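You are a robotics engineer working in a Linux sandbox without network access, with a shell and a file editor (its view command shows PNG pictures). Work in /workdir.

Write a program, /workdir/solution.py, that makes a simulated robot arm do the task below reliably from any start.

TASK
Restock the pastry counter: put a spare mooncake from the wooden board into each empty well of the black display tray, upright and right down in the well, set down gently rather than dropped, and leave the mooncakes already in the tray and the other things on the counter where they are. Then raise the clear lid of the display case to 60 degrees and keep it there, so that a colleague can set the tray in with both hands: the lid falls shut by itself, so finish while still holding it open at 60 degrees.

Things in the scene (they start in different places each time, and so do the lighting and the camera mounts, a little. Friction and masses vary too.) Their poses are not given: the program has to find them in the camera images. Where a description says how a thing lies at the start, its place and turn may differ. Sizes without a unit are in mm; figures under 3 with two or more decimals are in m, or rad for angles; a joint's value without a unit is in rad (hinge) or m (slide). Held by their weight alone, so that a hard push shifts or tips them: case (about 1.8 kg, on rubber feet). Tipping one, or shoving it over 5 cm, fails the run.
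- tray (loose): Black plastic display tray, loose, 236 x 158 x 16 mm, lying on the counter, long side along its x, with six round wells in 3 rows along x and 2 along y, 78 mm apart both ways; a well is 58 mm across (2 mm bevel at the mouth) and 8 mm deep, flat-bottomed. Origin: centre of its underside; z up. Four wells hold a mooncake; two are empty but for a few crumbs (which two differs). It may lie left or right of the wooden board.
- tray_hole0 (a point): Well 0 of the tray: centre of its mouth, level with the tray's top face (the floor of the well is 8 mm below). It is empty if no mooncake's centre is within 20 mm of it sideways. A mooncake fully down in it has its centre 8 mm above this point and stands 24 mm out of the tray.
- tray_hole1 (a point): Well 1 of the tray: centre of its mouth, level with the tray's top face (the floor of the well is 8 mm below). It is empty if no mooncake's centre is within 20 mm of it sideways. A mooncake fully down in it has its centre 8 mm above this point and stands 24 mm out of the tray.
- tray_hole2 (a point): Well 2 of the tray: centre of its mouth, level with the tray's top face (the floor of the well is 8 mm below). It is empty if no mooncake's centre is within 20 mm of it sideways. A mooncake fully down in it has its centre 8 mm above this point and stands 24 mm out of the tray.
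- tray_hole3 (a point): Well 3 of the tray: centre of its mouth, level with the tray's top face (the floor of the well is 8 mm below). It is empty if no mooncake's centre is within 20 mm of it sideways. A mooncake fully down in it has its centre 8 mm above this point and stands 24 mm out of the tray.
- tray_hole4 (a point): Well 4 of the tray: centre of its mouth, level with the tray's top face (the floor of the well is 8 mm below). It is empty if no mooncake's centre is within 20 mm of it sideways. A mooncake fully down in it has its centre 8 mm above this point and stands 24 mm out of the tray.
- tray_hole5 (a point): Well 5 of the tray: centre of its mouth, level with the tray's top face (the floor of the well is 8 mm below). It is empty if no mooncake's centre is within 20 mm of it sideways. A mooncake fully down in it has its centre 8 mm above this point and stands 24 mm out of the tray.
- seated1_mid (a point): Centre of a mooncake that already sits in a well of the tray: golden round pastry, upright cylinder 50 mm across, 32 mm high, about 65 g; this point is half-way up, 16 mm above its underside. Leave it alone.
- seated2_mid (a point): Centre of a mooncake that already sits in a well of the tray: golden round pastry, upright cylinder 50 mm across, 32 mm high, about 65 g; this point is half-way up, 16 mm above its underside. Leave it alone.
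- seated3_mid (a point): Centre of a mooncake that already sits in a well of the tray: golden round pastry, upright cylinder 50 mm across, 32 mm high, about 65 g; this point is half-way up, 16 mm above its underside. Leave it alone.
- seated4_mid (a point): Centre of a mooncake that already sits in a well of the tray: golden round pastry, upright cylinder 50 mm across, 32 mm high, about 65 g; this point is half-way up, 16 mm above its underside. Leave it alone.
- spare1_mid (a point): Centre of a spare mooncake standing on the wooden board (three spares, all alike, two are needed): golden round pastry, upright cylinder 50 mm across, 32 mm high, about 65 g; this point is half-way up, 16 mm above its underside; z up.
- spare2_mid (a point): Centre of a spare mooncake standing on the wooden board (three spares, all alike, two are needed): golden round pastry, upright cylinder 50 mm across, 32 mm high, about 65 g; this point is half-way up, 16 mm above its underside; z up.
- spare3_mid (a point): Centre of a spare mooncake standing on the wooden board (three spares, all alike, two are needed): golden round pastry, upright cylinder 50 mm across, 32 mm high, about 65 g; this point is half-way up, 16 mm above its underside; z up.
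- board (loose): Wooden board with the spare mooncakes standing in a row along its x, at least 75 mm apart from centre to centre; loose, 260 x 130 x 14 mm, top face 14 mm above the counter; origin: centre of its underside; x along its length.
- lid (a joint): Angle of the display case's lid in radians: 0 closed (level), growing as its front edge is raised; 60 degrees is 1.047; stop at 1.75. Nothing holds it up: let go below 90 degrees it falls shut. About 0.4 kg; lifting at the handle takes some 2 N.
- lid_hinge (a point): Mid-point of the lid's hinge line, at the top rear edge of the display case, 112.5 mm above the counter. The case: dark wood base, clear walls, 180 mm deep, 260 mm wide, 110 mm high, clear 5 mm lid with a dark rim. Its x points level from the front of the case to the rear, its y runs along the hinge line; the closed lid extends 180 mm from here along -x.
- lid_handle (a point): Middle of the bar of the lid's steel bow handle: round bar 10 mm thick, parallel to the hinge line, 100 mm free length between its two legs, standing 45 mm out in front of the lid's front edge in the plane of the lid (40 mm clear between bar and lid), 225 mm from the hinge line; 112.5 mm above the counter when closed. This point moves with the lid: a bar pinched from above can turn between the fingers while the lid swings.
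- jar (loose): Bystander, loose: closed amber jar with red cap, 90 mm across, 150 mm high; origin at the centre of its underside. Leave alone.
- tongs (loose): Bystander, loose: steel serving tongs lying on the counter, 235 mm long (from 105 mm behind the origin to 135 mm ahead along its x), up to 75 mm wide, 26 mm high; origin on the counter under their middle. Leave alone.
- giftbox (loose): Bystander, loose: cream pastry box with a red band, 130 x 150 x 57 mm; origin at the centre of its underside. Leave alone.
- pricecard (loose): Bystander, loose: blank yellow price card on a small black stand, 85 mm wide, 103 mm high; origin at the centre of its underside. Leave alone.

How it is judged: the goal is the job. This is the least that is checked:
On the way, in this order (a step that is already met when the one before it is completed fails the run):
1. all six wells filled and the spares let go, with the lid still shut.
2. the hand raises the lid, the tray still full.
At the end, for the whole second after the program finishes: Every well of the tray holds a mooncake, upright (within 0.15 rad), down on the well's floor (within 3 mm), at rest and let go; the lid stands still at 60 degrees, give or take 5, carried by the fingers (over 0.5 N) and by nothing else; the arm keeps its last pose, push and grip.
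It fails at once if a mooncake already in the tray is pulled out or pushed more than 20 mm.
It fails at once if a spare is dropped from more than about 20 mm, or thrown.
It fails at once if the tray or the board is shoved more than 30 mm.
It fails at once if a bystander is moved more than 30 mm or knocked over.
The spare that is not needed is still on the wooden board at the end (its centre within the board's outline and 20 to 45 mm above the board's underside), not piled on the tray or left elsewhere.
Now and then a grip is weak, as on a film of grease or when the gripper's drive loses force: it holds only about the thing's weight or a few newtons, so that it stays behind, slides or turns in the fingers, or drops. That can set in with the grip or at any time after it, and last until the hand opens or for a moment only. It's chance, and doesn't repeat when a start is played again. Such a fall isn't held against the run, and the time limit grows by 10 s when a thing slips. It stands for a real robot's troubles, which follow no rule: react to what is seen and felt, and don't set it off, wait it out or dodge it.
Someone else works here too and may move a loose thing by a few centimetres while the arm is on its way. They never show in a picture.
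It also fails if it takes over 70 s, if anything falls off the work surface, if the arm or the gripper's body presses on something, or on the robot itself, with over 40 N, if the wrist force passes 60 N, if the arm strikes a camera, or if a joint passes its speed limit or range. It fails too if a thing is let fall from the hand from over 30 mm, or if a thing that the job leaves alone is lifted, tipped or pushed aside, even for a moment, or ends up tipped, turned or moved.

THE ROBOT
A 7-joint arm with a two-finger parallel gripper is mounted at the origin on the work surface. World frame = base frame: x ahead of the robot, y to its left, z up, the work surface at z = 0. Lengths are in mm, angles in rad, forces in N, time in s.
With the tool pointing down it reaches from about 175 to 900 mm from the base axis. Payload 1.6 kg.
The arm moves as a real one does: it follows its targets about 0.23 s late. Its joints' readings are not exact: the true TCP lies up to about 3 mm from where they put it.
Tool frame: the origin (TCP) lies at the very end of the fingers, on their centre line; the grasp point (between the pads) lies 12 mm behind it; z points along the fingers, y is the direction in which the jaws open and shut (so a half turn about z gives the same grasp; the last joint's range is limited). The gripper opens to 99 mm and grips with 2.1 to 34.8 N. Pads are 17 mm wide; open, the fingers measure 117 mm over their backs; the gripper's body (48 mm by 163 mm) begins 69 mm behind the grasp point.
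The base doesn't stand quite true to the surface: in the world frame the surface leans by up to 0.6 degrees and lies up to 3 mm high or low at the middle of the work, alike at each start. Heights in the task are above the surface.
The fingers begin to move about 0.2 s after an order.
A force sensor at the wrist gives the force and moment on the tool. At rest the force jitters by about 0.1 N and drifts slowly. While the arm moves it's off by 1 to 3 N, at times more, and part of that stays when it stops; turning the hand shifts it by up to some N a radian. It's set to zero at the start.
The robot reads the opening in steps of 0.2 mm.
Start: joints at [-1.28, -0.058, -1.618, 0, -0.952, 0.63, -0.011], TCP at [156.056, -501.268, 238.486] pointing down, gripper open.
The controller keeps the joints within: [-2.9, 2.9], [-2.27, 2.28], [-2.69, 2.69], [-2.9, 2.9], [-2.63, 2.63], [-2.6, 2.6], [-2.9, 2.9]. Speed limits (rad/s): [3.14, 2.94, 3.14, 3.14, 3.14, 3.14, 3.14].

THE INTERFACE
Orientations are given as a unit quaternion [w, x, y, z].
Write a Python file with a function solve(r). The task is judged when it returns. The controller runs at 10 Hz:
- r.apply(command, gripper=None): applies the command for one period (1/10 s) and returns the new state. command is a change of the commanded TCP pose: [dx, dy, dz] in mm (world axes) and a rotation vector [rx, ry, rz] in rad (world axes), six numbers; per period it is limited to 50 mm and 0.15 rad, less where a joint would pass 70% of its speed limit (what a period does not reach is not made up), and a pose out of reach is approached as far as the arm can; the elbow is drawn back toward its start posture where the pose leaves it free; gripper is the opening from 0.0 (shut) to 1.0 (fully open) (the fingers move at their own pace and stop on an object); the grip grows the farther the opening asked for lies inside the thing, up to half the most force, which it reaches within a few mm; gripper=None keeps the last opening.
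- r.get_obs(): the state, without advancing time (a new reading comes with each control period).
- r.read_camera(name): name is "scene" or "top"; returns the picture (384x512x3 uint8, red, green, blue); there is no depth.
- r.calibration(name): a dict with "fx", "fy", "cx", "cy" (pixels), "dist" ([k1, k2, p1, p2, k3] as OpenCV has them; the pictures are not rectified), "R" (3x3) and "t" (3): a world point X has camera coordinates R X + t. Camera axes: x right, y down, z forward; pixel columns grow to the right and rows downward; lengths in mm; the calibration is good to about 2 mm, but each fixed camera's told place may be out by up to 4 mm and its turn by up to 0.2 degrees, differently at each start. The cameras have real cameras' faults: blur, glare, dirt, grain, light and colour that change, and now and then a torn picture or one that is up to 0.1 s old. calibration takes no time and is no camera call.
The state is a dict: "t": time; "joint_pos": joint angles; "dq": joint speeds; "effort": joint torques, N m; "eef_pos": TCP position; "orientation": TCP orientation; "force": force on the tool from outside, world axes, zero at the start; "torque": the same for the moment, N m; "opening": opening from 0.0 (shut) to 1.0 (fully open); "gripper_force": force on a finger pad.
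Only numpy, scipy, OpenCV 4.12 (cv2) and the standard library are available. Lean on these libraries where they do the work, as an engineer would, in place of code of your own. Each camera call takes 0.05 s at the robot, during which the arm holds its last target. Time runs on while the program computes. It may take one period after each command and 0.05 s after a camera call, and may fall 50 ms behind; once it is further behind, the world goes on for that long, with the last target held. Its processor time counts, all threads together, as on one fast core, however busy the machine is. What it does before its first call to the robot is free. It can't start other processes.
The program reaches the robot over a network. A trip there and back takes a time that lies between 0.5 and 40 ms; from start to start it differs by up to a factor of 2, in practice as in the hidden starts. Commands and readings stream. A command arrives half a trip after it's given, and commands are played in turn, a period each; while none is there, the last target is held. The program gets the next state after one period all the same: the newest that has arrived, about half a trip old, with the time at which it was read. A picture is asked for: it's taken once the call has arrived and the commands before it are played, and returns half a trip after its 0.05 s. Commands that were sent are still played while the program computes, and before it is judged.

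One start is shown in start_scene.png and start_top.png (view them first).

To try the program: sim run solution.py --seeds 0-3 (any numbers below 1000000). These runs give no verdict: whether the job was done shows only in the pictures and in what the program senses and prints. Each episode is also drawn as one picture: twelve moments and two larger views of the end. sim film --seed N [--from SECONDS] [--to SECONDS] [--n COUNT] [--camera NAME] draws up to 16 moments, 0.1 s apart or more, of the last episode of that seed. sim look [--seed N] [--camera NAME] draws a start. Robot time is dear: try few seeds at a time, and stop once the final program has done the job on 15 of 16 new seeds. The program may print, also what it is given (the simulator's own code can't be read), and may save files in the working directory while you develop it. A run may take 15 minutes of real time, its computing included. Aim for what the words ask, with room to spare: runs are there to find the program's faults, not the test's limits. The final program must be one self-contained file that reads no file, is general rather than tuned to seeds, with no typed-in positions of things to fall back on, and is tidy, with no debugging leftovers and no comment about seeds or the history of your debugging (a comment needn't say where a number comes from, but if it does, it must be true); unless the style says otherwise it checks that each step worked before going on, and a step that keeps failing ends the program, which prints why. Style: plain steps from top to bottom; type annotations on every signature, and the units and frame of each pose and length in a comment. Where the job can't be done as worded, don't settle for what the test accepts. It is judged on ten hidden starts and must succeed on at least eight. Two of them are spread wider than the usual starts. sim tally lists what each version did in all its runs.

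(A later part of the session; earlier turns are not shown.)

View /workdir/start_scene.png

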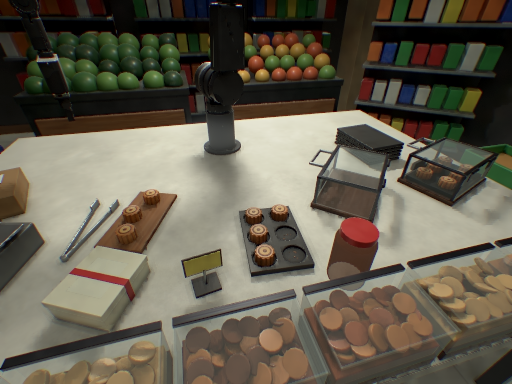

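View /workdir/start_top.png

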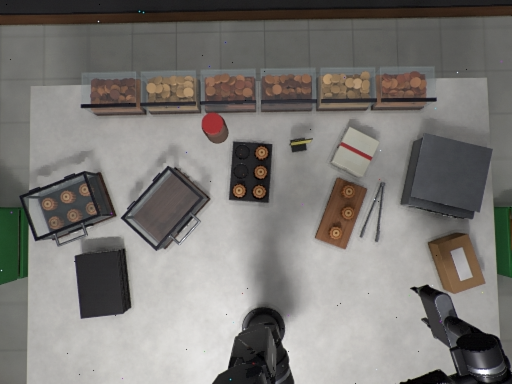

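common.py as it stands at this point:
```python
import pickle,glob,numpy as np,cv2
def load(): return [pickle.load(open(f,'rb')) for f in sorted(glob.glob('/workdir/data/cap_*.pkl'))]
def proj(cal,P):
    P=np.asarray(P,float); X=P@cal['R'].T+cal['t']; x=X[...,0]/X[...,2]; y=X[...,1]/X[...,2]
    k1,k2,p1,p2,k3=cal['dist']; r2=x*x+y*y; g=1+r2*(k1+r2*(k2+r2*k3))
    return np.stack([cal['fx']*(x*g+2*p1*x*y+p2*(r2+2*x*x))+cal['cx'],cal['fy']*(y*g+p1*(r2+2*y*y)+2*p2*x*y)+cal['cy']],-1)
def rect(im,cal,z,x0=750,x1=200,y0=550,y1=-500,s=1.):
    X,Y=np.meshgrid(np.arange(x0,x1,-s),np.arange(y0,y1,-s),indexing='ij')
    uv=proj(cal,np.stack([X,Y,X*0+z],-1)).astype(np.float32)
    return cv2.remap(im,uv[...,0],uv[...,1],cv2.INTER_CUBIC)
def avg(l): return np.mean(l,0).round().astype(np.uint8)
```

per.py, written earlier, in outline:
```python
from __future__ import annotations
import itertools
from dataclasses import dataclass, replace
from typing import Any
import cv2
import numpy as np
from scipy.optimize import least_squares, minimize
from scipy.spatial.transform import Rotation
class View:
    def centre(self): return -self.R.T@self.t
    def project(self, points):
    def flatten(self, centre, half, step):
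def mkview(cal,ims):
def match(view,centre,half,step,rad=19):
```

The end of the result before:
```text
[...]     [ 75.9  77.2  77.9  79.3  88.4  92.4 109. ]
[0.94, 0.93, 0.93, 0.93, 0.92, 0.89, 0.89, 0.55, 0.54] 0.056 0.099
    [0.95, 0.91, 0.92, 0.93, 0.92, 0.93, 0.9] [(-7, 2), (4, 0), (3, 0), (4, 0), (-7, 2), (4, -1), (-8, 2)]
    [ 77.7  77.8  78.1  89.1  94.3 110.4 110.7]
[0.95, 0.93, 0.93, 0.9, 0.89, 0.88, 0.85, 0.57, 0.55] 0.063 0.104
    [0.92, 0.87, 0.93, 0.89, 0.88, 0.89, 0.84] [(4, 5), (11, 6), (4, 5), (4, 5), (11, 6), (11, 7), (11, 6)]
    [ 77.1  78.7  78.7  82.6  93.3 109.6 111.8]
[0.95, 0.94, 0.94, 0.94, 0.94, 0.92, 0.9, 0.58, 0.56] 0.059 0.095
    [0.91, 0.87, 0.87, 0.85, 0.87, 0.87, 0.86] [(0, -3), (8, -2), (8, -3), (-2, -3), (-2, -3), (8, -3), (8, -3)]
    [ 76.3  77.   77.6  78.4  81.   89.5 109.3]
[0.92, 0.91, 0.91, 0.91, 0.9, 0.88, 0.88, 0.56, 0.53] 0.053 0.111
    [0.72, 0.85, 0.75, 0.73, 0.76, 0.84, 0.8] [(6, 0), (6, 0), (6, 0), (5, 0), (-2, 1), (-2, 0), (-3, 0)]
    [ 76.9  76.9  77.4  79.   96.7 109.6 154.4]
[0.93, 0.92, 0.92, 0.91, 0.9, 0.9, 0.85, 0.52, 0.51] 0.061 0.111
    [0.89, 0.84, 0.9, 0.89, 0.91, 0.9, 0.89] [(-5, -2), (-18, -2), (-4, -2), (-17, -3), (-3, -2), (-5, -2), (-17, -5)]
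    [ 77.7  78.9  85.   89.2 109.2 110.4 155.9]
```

```bash
cd /workdir; cat > p3.py <<'E'
from common import *
from per import *
import per
D=load()
rows=[];S=[]
for n,d in enumerate(D):
    V=[mkview(d[c+'_cal'],d[c][:3]) for c in('top','scene')]
    m,P=match(V[0],np.array([470,0,43.]),(330,660),2.)
    C=[]
    for k in range(7):
        _,v,_,(j,i)=cv2.minMaxLoc(m); cv2.circle(m,(j,i),15,-1,-1); C.append(np.array([140+2*j,-660+2*i,43.]))
    b=[spot(V[1],c,20) for c in C[:7]]
    if n in(5,6,8,18,0,7): rows.append(np.hstack([V[1].flatten(x[0],(40,40),.35) for x in b]))
cv2.imwrite('v.png',np.vstack(rows).clip(0,255).astype(np.uint8)[...,::-1])
E
python3 p3.py
```

View /workdir/v.png

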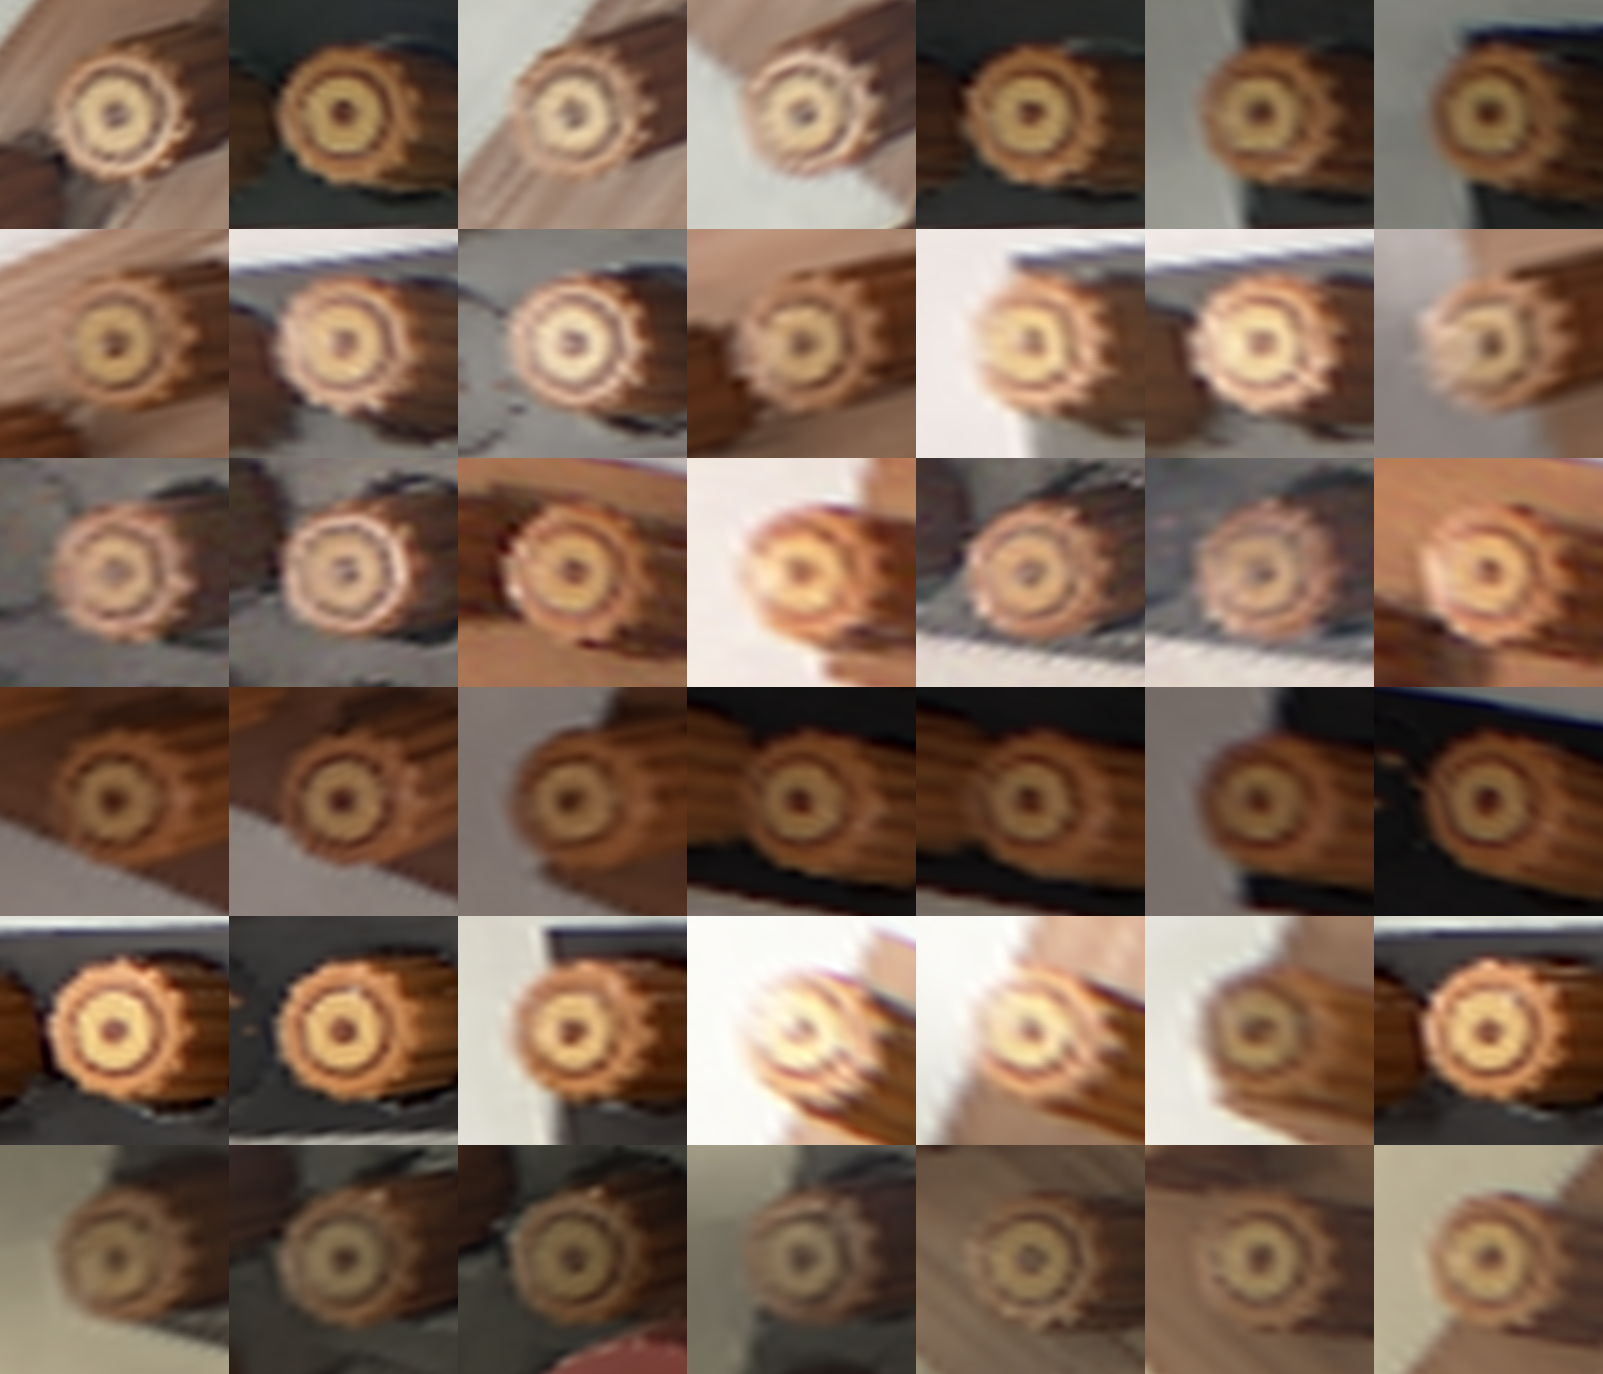

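```bash
cd /workdir; cat > part1.py <<'E'
"""Restock the mooncake tray, then raise the display case's lid and hold it at 60 degrees.

Lengths are in mm, angles in rad, forces in N and times in s. Points are in the world frame
(= the robot's base frame) unless a comment names another frame. A mooncake's position is the
centre of its top face, which carries a bullseye that both cameras can see.
"""
import itertools
from dataclasses import dataclass, replace
from typing import Any, Callable, Optional

import cv2
import numpy as np
from scipy.ndimage import map_coordinates
from scipy.optimize import least_squares, minimize
from scipy.spatial.transform import Rotation

Array = np.ndarray
UP = np.array([0.0, 0.0, 1.0])

# Sizes of the things, mm.
CAKE_RADIUS = 25.0
CAKE_HEIGHT = 32.0
SEATED_TOP = 40.0  # top of a mooncake in a well, above the counter
SPARE_TOP = 46.0  # top of a mooncake on the board, above the counter
TRAY_TOP = 16.0  # above the counter
TRAY_HALF = np.array([118.0, 79.0])  # tray frame
WELL_PITCH = 78.0
WELLS = np.array([[x, y, 0.0] for x in (-78, 0, 78) for y in (-39, 39)])  # tray frame
LID_HEIGHT = 112.5  # shut lid, hinge and handle, above the counter
LID_HALF = np.array([90.0, 130.0])  # lid frame: origin mid-lid, x toward the hinge
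RIM_WIDTH = 10.0  # the lid's dark rim
HANDLE_RADIUS = 225.0  # from the hinge line
HANDLE_HALF = 55.0  # from the middle of the bar to a leg's axis
JAR_RADIUS, JAR_HEIGHT = 45.0, 150.0
CARD_HEIGHT = 103.0
# Brightness of a mooncake's top face at 0, 2, 4 ... mm from its centre.
BULLSEYE = np.array([0.55, 0.62, 0.85, 1.09, 1.24, 1.24, 1.07, 0.84, 0.76, 0.88])
BULLSEYE_RADIUS = 17.0

# The part of the counter that is searched: in front of the base and within easy reach, mm.
SEARCH_CENTRE = np.array([460.0, 0.0, 0.0])
SEARCH_HALF = (340.0, 720.0)
SEARCH_REACH = 810.0


class StepFailed(Exception):
    """A step did not work; the message says why."""


# ---------------------------------------------------------------- cameras

@dataclass
class View:
    """A calibrated camera and its latest picture."""
    matrix: Array  # intrinsics, pixels
    dist: Array
    rot: Array  # world -> camera
    shift: Array  # world -> camera, mm
    image: Array  # float RGB

    def centre(self) -> Array:
        """Position of the lens (mm, world)."""
        return -self.rot.T @ self.shift

    def project(self, points: Array) -> Array:
        """Pixels (column, row) of points (mm, world)."""
        return cv2.projectPoints(points.reshape(-1, 3), cv2.Rodrigues(self.rot)[0], self.shift,
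                                 self.matrix, self.dist)[0][:, 0]

    def slide(self, point: Array, height: float) -> Array:
        """The point at z = height on the line of sight through point (mm, world)."""
        ray = point - self.centre()
        return point + ray * (height - point[2]) / ray[2]

    def flatten(self, centre: Array, half: tuple[float, float], step: float) -> Array:
        """The picture drawn on the level plane through centre (mm, world).

        It spans +-half mm at step mm a pixel; columns run along world x, rows along world y.
        """
        nx, ny = (round(h / step) for h in half)
        corner = centre - step * np.array([nx, ny, 0.0])
        to_camera = np.c_[step * self.rot[:, :2], self.rot @ corner + self.shift]
        maps = cv2.initUndistortRectifyMap(self.matrix, self.dist, np.linalg.inv(to_camera),
                                           np.eye(3), (2 * nx + 1, 2 * ny + 1), cv2.CV_32FC1)
        return cv2.remap(self.image, *maps, cv2.INTER_CUBIC, borderMode=cv2.BORDER_REPLICATE)

    def nudged(self, change: Array) -> "View":
        """This view with the lens moved by change[:3] (mm) and turned by change[3:] (rad, world)."""
        rot = self.rot @ cv2.Rodrigues(change[3:])[0]
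        return replace(self, rot=rot, shift=-rot @ (self.centre() + change[:3]))


def grey(image: Array) -> Array:
    return cv2.cvtColor(image, cv2.COLOR_RGB2GRAY)


def turn(yaw: float) -> Array:
    """Rotation matrix about the vertical."""
    return cv2.Rodrigues(yaw * UP)[0]


def flat_distance(a: Array, b: Array) -> Array:
    """Level distance between points (mm, world)."""
    return np.linalg.norm((a - b)[..., :2], axis=-1)


# ---------------------------------------------------------------- mooncakes

def bullseye_map(view: View, centre: Array, half: tuple[float, float], step: float) -> Array:
    """Correlation with the bullseye, laid out as View.flatten lays out the picture."""
    n = round(BULLSEYE_RADIUS / step)
    radius = step * np.hypot(*np.mgrid[-n:n + 1, -n:n + 1])
    pattern = np.interp(radius, 2.0 * np.arange(len(BULLSEYE)), BULLSEYE).astype(np.float32)
    flat = grey(view.flatten(centre, (half[0] + n * step, half[1] + n * step), step))
    score = cv2.matchTemplate(flat - flat.mean(), pattern, cv2.TM_CCOEFF_NORMED,
                              mask=(radius <= BULLSEYE_RADIUS).astype(np.float32))
    return np.where(np.abs(score) <= 1.0, score, 0.0).astype(np.float32)


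def sight_cake(view: View, guess: Array, within: int) -> Optional[Array]:
    """The bullseye within some mm of guess, on the level plane through guess (mm, world)."""
    score = bullseye_map(view, guess, (within + 1, within + 1), 1.0)
    _, best, _, (col, row) = cv2.minMaxLoc(score[1:-1, 1:-1])
    if best < 0.62:
        return None
    offset = []
    for before, at, after in (score[row + 1, col:col + 3], score[row:row + 3, col + 1]):
        offset.append(np.clip(0.5 * (before - after) / min(before - 2 * at + after, -1e-6), -1, 1))
    return guess + [col - within + offset[0], row - within + offset[1], 0.0]


def scan_cakes(top: View) -> Array:
    """Every mooncake that shows its face to the top camera, taken as seated (mm, world)."""
    step, centre = 2.0, SEARCH_CENTRE + SEATED_TOP * UP
    score = bullseye_map(top, centre, SEARCH_HALF, step)
    cakes = []
    while True:
        _, best, _, pixel = cv2.minMaxLoc(score)
        if best < 0.7:
            return np.reshape(cakes, (-1, 3))
        cv2.circle(score, pixel, round(CAKE_RADIUS / step), 0.0, -1)
        guess = centre + np.r_[step * np.array(pixel) - SEARCH_HALF, 0.0]
        red, green, blue = top.flatten(guess, (20, 20), 4.0).mean(axis=(0, 1))
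        golden = red > green > blue and red > 1.15 * blue
        if golden and np.hypot(*guess[:2]) < SEARCH_REACH:
            cake = sight_cake(top, guess, 3)
            if cake is not None:
                cakes.append(cake)


def locate_cake(views: list[View], guess: Array, within: int) -> Optional[Array]:
    """A mooncake near guess, by crossing the lines of sight (mm, world).

    If only one camera sees it, the height of guess is kept.
    """
    rows, values = [0.05 * UP[None]], [0.05 * guess[2:]]
    for view in views:
        seen = sight_cake(view, guess, within)
        if seen is not None:
            ray = seen - view.centre()
            across = np.eye(3) - np.outer(ray, ray) / (ray @ ray)
            rows.append(across)
            values.append(across @ seen)
    if len(rows) == 1:
        return None
    return np.linalg.lstsq(np.vstack(rows), np.concatenate(values), rcond=None)[0]


def register_cameras(views: list[View], cakes: Array, tops: Array) -> tuple[list[View], Array]:
    """Correct both cameras' poses so that they agree on the mooncakes, and find the counter.

    cakes are as scan_cakes gives them; tops are their heights above the counter (mm).
    Returns the views and the counter plane: z at SEARCH_CENTRE (mm), slope along x, along y.
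    """
    top, scene = views
    points = np.array([top.slide(cake, height) for cake, height in zip(cakes, tops)])
    sights = [sight_cake(scene, point, 22) for point in points]
    both = np.array([sight is not None for sight in sights])
    if both.sum() < 3:
        raise StepFailed("the scene camera sees too few of the mooncakes")
    points, tops = points[both], tops[both]
    pixels = [top.project(points), scene.project(np.array([s for s in sights if s is not None]))]
    # Expected size of each error: two camera poses (mm, rad), then the counter plane.
    spread = np.r_[np.tile([2.0] * 3 + [0.0016] * 3, 2), 2.0, 0.006, 0.006]

    def misfit(x: Array) -> Array:
        errors = x[:15] * spread
        moved = points + np.c_[x[15:].reshape(-1, 2), np.zeros(len(points))]
        moved[:, 2] = tops + counter_height(errors[12:], moved)
        off = [view.nudged(errors[6 * i:6 * i + 6]).project(moved) - pixels[i]
               for i, view in enumerate(views)]
        return np.r_[np.ravel(off) / 0.15, x[:15]]

    start = least_squares(misfit, np.zeros(15 + 2 * len(points)), max_nfev=4).x
    errors = least_squares(misfit, start, loss="huber", f_scale=2.0, max_nfev=4).x[:15] * spread
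    return [top.nudged(errors[:6]), scene.nudged(errors[6:12])], errors[12:]


def counter_height(plane: Array, points: Array) -> Array:
    """World z of the counter under points (mm, world)."""
    return plane[0] + (points - SEARCH_CENTRE)[..., :2] @ plane[1:]


# ---------------------------------------------------------------- tray and case

def outline(half: Array, spacing: float) -> tuple[Array, Array]:
    """Points (mm) and outward normals along a level rectangle, in its own frame."""
    points, normals = [], []
    for axis, sign in itertools.product((0, 1), (-1.0, 1.0)):
        normal, along = sign * np.eye(3)[axis], np.eye(3)[1 - axis]
        length = half[1 - axis] - spacing
        for s in np.linspace(-length, length, round(2 * length / spacing)):
            points.append(half[axis] * normal + s * along)
            normals.append(normal)
    return np.array(points), np.array(normals)


def brightness(view: View, centre: Array, half: float) -> Callable[[Array], Array]:
    """A look-up of log brightness at points (mm, world) on the level plane around centre."""
    step = 2.0
    flat = np.log(cv2.GaussianBlur(grey(view.flatten(centre, (half, half), step)), (0, 0), 0.7)
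                  .clip(0, None) + 10.0)
    return lambda points: map_coordinates(
        flat, ((points - centre)[:, 1::-1].T + half) / step, order=1, mode="nearest")


def fit_wells(model: Array, seen: Array) -> tuple[Array, float]:
    """Origin (mm, world) and yaw of the tray that puts model (tray frame) onto seen (world)."""
    a, b = ((p - p.mean(axis=0))[:, :2] @ [1, 1j] for p in (model, seen))
    yaw = float(np.angle(np.vdot(a, b)))
    return seen.mean(axis=0) - turn(yaw) @ model.mean(axis=0), yaw


def find_wells(top: View, cakes: Array) -> Array:
    """Where the tops of six seated mooncakes would be (mm, world).

    Of the grids that three or more mooncakes sit on, the tray is the one with a dark outline.
    """
    rim, normals = outline(TRAY_HALF, 12.0)
    shade = brightness(top, SEARCH_CENTRE + TRAY_TOP * UP, SEARCH_HALF[1])
    best, found = 0.0, None
    for a, b in itertools.combinations(cakes, 2):
        if abs(flat_distance(a, b) - WELL_PITCH) > 7.0:
            continue
        heading = np.arctan2(*(b - a)[1::-1])
        for yaw, well in itertools.product((heading, heading + np.pi / 2), WELLS):
            gaps = flat_distance((a + (WELLS - well) @ turn(yaw).T)[:, None], cakes)
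            filled = gaps.min(axis=1) < 12.0
            if filled.sum() < 3:
                continue
            origin, yaw = fit_wells(WELLS[filled], cakes[gaps.argmin(axis=1)[filled]])
            outside, inside = (shade(origin + (rim + d * normals) @ turn(yaw).T) for d in (10, -6))
            score = np.clip(outside - inside, 0.0, 0.5).mean()
            if score > max(best, 0.25):
                best, found = score, origin + WELLS @ turn(yaw).T
    if found is None:
        raise StepFailed("the tray is not to be seen")
    return found


@dataclass
class Case:
    centre: Array  # middle of the shut lid, mm, world
    yaw: float  # direction from the front to the hinge, world

    def handle(self, angle: float) -> Array:
        """Middle of the handle's bar at a lid angle (mm, world)."""
        swing = HANDLE_RADIUS * np.array([-np.cos(angle), 0.0, np.sin(angle)])
        return self.centre + turn(self.yaw) @ (swing + [LID_HALF[0], 0.0, 0.0])


def refine_case(views: list[View], case: Case) -> tuple[Case, float]:
    """Fit the shut lid's dark rim in both pictures; also returns the rim's mean contrast."""
    rim, normals = outline(LID_HALF - RIM_WIDTH / 2, 8.0)
    shades = [brightness(view, case.centre, 200.0) for view in views]
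    sides = np.concatenate([rim + d * normals for d in (-9.0, -2.5, 2.5, 9.0)])

    def pose(x: Array) -> Case:
        return Case(case.centre + [x[0], x[1], 0.0], case.yaw + x[2] / LID_HALF[1])

    def cost(x: Array) -> float:
        lid = pose(x)
        points = lid.centre + sides @ turn(lid.yaw).T
        light = np.array([shade(points).reshape(4, -1) for shade in shades])
        return -np.tanh(2.0 * (light[:, [0, 3]] - light[:, [1, 2]])).mean()

    fit = minimize(cost, np.zeros(3), method="Nelder-Mead", options={
        "initial_simplex": np.r_[np.zeros((1, 3)), 4.0 * np.eye(3)], "xatol": 0.2, "fatol": 1e-3})
    return pose(fit.x), -fit.fun


def find_case(views: list[View], plane: Array) -> Case:
    """The shut case: a rim of the lid's size at the lid's height, with a handle on one side."""
    step, n = 5.0, 33
    centre = SEARCH_CENTRE + (LID_HEIGHT + plane[0]) * UP
    half = (SEARCH_HALF[0] + n * step, SEARCH_HALF[1] + n * step)
    ridges = 0.0
    for view in views:
        flat = np.log(grey(view.flatten(centre, half, step)).clip(0, None) + 10.0)
        dark = cv2.morphologyEx(flat, cv2.MORPH_BLACKHAT, np.ones((5, 5), np.uint8))
        ridges = ridges + np.minimum(dark, 0.3)
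    ridges = cv2.GaussianBlur(ridges, (0, 0), 0.8)
    rim, normals = outline(LID_HALF - RIM_WIDTH / 2, 4.0)
    grid = np.mgrid[-SEARCH_HALF[1]:SEARCH_HALF[1] + 1:step, -SEARCH_HALF[0]:SEARCH_HALF[0] + 1:step]
    in_reach = np.hypot(grid[0] + centre[1], grid[1] + centre[0]) < SEARCH_REACH
    peaks = []
    for yaw in np.arange(0.0, np.pi, np.radians(4.0)):
        pattern = np.zeros((2 * n + 1, 2 * n + 1), np.float32)
        for offset, weight in ((0.0, 1.0), (-18.0, -0.5), (18.0, -0.5)):
            cells = np.rint((rim + offset * normals) @ turn(yaw).T / step).astype(int) + n
            np.add.at(pattern, tuple(cells[:, 1::-1].T.clip(0, 2 * n)), weight)
        score = cv2.matchTemplate(ridges, pattern, cv2.TM_CCORR)
        _, best, _, (col, row) = cv2.minMaxLoc(score, in_reach.astype(np.uint8))
        peaks.append((best, yaw, centre + [*grid[::-1, row, col], 0.0]))
    _, yaw, middle = max(peaks, key=lambda peak: peak[0])
    middle[2] = LID_HEIGHT + counter_height(plane, middle)
    case, contrast = refine_case(views, Case(middle, yaw))
    if contrast < 0.15:
        raise StepFailed("the display case is not to be seen")
    return max((case, Case(case.centre, case.yaw - np.pi)), key=lambda c: handle_contrast(views, c))


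def handle_contrast(views: list[View], case: Case) -> float:
    """How much the pictures vary across the handle's bar and legs, where case would put them."""
    across = np.linspace(-8.0, 8.0, 7)
    bar = [[[a, s, 0.0] for s in np.linspace(-45, 45, 12)] for a in across]  # handle frame, mm
    legs = [[[[s, side * HANDLE_HALF + a, 0.0] for s in np.linspace(8, 35, 12)] for a in across]
            for side in (-1, 1)]
    points = case.handle(0.0) + np.reshape([bar, *legs], (-1, 3)) @ turn(case.yaw).T
    shades = [brightness(view, case.handle(0.0), 90.0)(points).reshape(3, 7, 12) for view in views]
    profiles = np.median(shades, axis=3)
    return float(np.minimum(np.abs(np.diff(profiles, 2, axis=2)).mean(axis=2), 0.1).mean())


def find_tall_things(top: View, case: Case) -> Array:
    """Points on the tops of the case, the red-capped jar and the yellow card (mm, world)."""
    lid = outline(LID_HALF, 15.0)[0]
    handle = outline(np.array([25.0, HANDLE_HALF + 5.0]), 10.0)[0] - [LID_HALF[0] + 25.0, 0, 0]
    points = [case.centre + np.r_[lid, handle] @ turn(case.yaw).T]
    step = 4.0
    for height, hues, least, width in ((JAR_HEIGHT, (-18, 8), 0.45, 11), (CARD_HEIGHT, (45, 70), 0.45, 1)):
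        centre = SEARCH_CENTRE + height * UP
        hsv = cv2.cvtColor(top.flatten(centre, SEARCH_HALF, step).clip(0, 255), cv2.COLOR_RGB2HSV)
        hue = (hsv[..., 0] + 180.0) % 360.0 - 180.0
        mask = (hue > hues[0]) & (hue < hues[1]) & (hsv[..., 1] > least) & (hsv[..., 2] > 60.0)
        mask = cv2.morphologyEx(mask.astype(np.uint8), cv2.MORPH_OPEN, np.ones((width, width), np.uint8))
        _, labels, stats, _ = cv2.connectedComponentsWithStats(mask)
        rows, cols = np.nonzero(mask & (stats[labels, cv2.CC_STAT_AREA] >= 12))
        points.append(centre + np.c_[step * np.c_[cols, rows] - SEARCH_HALF, np.zeros(len(rows))][::3])
    return np.concatenate(points)
E
cat > p4.py <<'E'
from common import load,proj
from part1 import *
import time
cv2.setNumThreads(1)
def mkview(cal,ims):
    K=np.array([[cal['fx'],0,cal['cx']],[0,cal['fy'],cal['cy']],[0,0,1]])
    return View(K,cal['dist'],cal['R'],cal['t'],np.median(ims,0).astype(np.float32))
if __name__=='__main__':
  D=load();out=[];PP=[];pl=[]
  for d in D:
    T=[time.process_time()]
    V=[mkview(d[c+'_cal'],d[c][:3]) for c in('top','scene')];T.append(time.process_time())
    C=scan_cakes(V[0]);T.append(time.process_time())
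    W=find_wells(V[0],C);T.append(time.process_time())
    g=flat_distance(C[:,None],W).min(1); tops=np.where(g<20,40.,46.)
    V2,plane=register_cameras(V,C,tops);T.append(time.process_time())
    L=np.array([locate_cake(V2,V[0].slide(c,t+counter_height(plane,c)),8) for c,t in zip(C,tops)]);T.append(time.process_time())
    case=find_case(V2,plane);T.append(time.process_time())
    ob=find_tall_things(V2[0],case);T.append(time.process_time())
    c1,k1=refine_case(V2[:1],case);c2,k2=refine_case(V2[1:],case)
    print(len(C),g[g<20].round(1),(L[:,2]-tops-counter_height(plane,L)).round(1),(plane*[1,1e3,1e3]).round(1),'|',case.handle(0).round(),round(case.yaw,2),(c1.handle(0)-c2.handle(0))[:2].round(1),round(k1,2),round(k2,2),np.round([handle_contrast(V2,case),handle_contrast(V2,Case(case.centre,case.yaw+np.pi))],3))
    pl.append(plane)
    im=cv2.resize(V[0].image,None,fx=1.5,fy=1.5).astype(np.uint8)
    for pts,col in((C,(0,255,0)),(W,(0,255,255)),(ob,(0,0,255))):
        for u in V2[0].project(pts): cv2.circle(im,tuple(((u+.5)*1.5).astype(int).tolist()),1,col,-1)
    out.append(im[100:420,130:640])
    pp=[]
    for v in V2:
        P=v.flatten(case.centre,(200,200),.5); P=cv2.warpAffine(P,cv2.getRotationMatrix2D((400,400),np.degrees(case.yaw),1),(801,801)); pp.append(P/P.mean()*120)
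    PP.append(np.hstack(pp))
  print(np.diff(T).round(3),np.mean(pl,0),np.std(pl,0))
  cv2.imwrite('v.png',np.vstack([np.hstack(out[i*4:i*4+4]) for i in range(5)])[...,::-1])
  A=np.mean(PP,0).clip(0,255).astype(np.uint8)
  for o in(400,1201):
    for x in(-135,-90,-80,80,90): cv2.line(A,(o+2*x,390),(o+2*x,410),(255,0,0))
    for y in(-130,-120,120,130): cv2.line(A,(o-10,400+2*y),(o+10,400+2*y),(255,0,0))
  cv2.imwrite('v2.png',A[...,::-1])
E
python3 p4.py
```

View /workdir/v.png

View /workdir/v2.png

```text
7 [0.3 0.2 0.2 0.1] [ 0.1 -0.   0.1 -0.1 -0.1 -0.1  0.1] [-0.7 -2.8 -2.8] | [513. 273. 110.] 1.45 [2.4 5.2] 0.62 0.32 [0.1   0.017]
7 [0.5 1.  1.1 0.7] [-0.1  0.   0.   0.2 -0.1  0.4 -0.1] [ 1.2 -3.1 -2.2] | [445. 218. 113.] 1.09 [ 9.6 -1.7] 0.41 0.34 [0.096 0.011]
7 [1.  0.5 0.6 0.9] [-0.2  0.2  0.2  0.  -0.1  0.   0.1] [ 1.4 -3.1 -2. ] | [336. 312. 113.] 0.83 [-0.2 -5.1] 0.31 0.65 [0.084 0.026]
7 [0.7 0.5 0.7 0.6] [ 0.1  0.1 -0.  -0.2 -0.1  0.  -0. ] [ 0.1 -1.1 -3.5] | [455. 242. 111.] 1.3 [ 5.5 -3. ] 0.58 0.68 [0.1   0.024]
7 [0.7 0.5 0.7 0.4] [ 0.3 -0.1  0.1  0.1 -0.1 -0.1 -0. ] [ 1.  -2.4 -3.3] | [519. 210. 112.] 1.09 [ 2.9 -1.1] 0.47 0.54 [0.1   0.028]
7 [0.8 0.7 0.5 0.6] [-0.2 -0.2  0.3  0.3 -0.1  0.   0.3] [ 1.8 -4.2 -2.8] | [457. 220. 113.] 0.41 [ 5.5 -0.4] 0.86 0.74 [0.097 0.026]
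7 [0.9 0.5 0.9 0.4] [ 0.1  0.2 -0.2  0.1 -0.1 -0.1  0.1] [ 1.  -2.1 -3.4] | [481. 209. 112.] 0.95 [ 4.4 -2.9] 0.9 0.68 [0.098 0.006]
7 [0.6 0.4 0.  0.3] [-0.1 -0.2 -0.1  0.1  0.2  0.1  0. ] [ 1.  -3.8 -6. ] | [375. 197. 112.] 0.72 [ 5.4 -2.9] 0.74 0.67 [0.094 0.004]
7 [0.2 0.4 0.6 0.4] [-0.2 -0.1  0.1 -0.2  0.1 -0.1  0.1] [-0.5 -3.2 -4.9] | [407. 258. 110.] 0.52 [ 7.3 -2.6] 0.88 0.8 [0.076 0.009]
7 [0.8 0.4 0.6 0.6] [ 0.2 -0.1 -0.   0.1 -0.1  0.1 -0. ] [ 1.4 -1.6 -1.4] | [489. 227. 113.] 0.98 [ 6.5 -1.9] 0.49 0.51 [0.099 0.021]
7 [0.5 0.2 0.2 0.7] [ 0.   0.1  0.1  0.2 -0.3  0.  -0.1] [ 0.1 -3.6 -3.9] | [474. 185. 111.] 0.44 [-4.5  1.1] 0.68 0.49 [0.1   0.025]
7 [1.1 1.1 0.7 0.7] [-0.1  0.3 -0.  -0.1 -0.1  0.1 -0.2] [-0.7 -2.3 -4.3] | [428. 211. 110.] 0.65 [ 6.1 -3.5] 0.79 0.57 [0.086 0.006]
7 [0.8 0.4 0.9 0.7] [-0.3  0.2  0.  -0.   0.1 -0.2  0.2] [-0.1 -4.7 -2.5] | [342. 297. 112.] 0.64 [ 7.2 -3. ] 0.68 0.7 [0.065 0.006]
7 [1.3 1.2 0.9 0.4] [-0.1  0.2  0.2  0.1 -0.2  0.  -0.1] [ 0.9 -1.6 -5.9] | [476. 302. 111.] 1.17 [ 2.6 -8.2] 0.34 0.41 [0.095 0.03 ]
7 [1.2 0.8 1.  0.7] [-0.4  0.1  0.2  0.   0.1  0.   0.2] [ 0.8 -1.4 -1.6] | [440. 225. 113.] 1.21 [ 5.5 -3.3] 0.75 0.82 [0.099 0.02 ]
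7 [0.4 0.3 0.4 0.3] [ 0.  -0.3 -0.1  0.1  0.   0.1  0.1] [-0.1 -2.7 -3.5] | [469. 256. 111.] 1.02 [ 4.3 -3.4] 0.68 0.75 [0.09  0.023]
7 [0.9 0.4 0.8 0.4] [-0.1 -0.1 -0.1 -0.1  0.1  0.1  0. ] [-1.1 -3.5 -1.9] | [444. 222. 110.] 0.87 [ 4.  -2.4] 0.86 0.64 [0.091 0.006]
7 [0.8 0.9 0.3 0.4] [ 0.1 -0.   0.1 -0.1 -0.1 -0.1  0.2] [-0.5 -2.3 -3.2] | [405. 183. 111.] 1.15 [0.2 0.6] 0.41 0.47 [0.1   0.007]
7 [0.5 0.2 0.4 0.8] [-0.2 -0.2  0.1 -0.1 -0.1  0.1  0.1] [-0.2 -1.9 -2.1] | [417. 285. 111.] 0.34 [3.8 1. ] 0.73 0.49 [0.084 0.03 ]
7 [0.3 0.4 0.2 0.7] [ 0.1  0.   0.  -0.2  0.1  0.2  0. ] [ 1.5 -3.3 -5.4] | [510. 205. 112.] 0.93 [ 4.8 -3.4] 0.77 0.73 [0.097 0.021]
[0.043 0.078 0.024 0.066 0.031 0.081 0.011] [ 0.42571966 -0.00273614 -0.00332427] [0.85607044 0.00095533 0.00134097]
```

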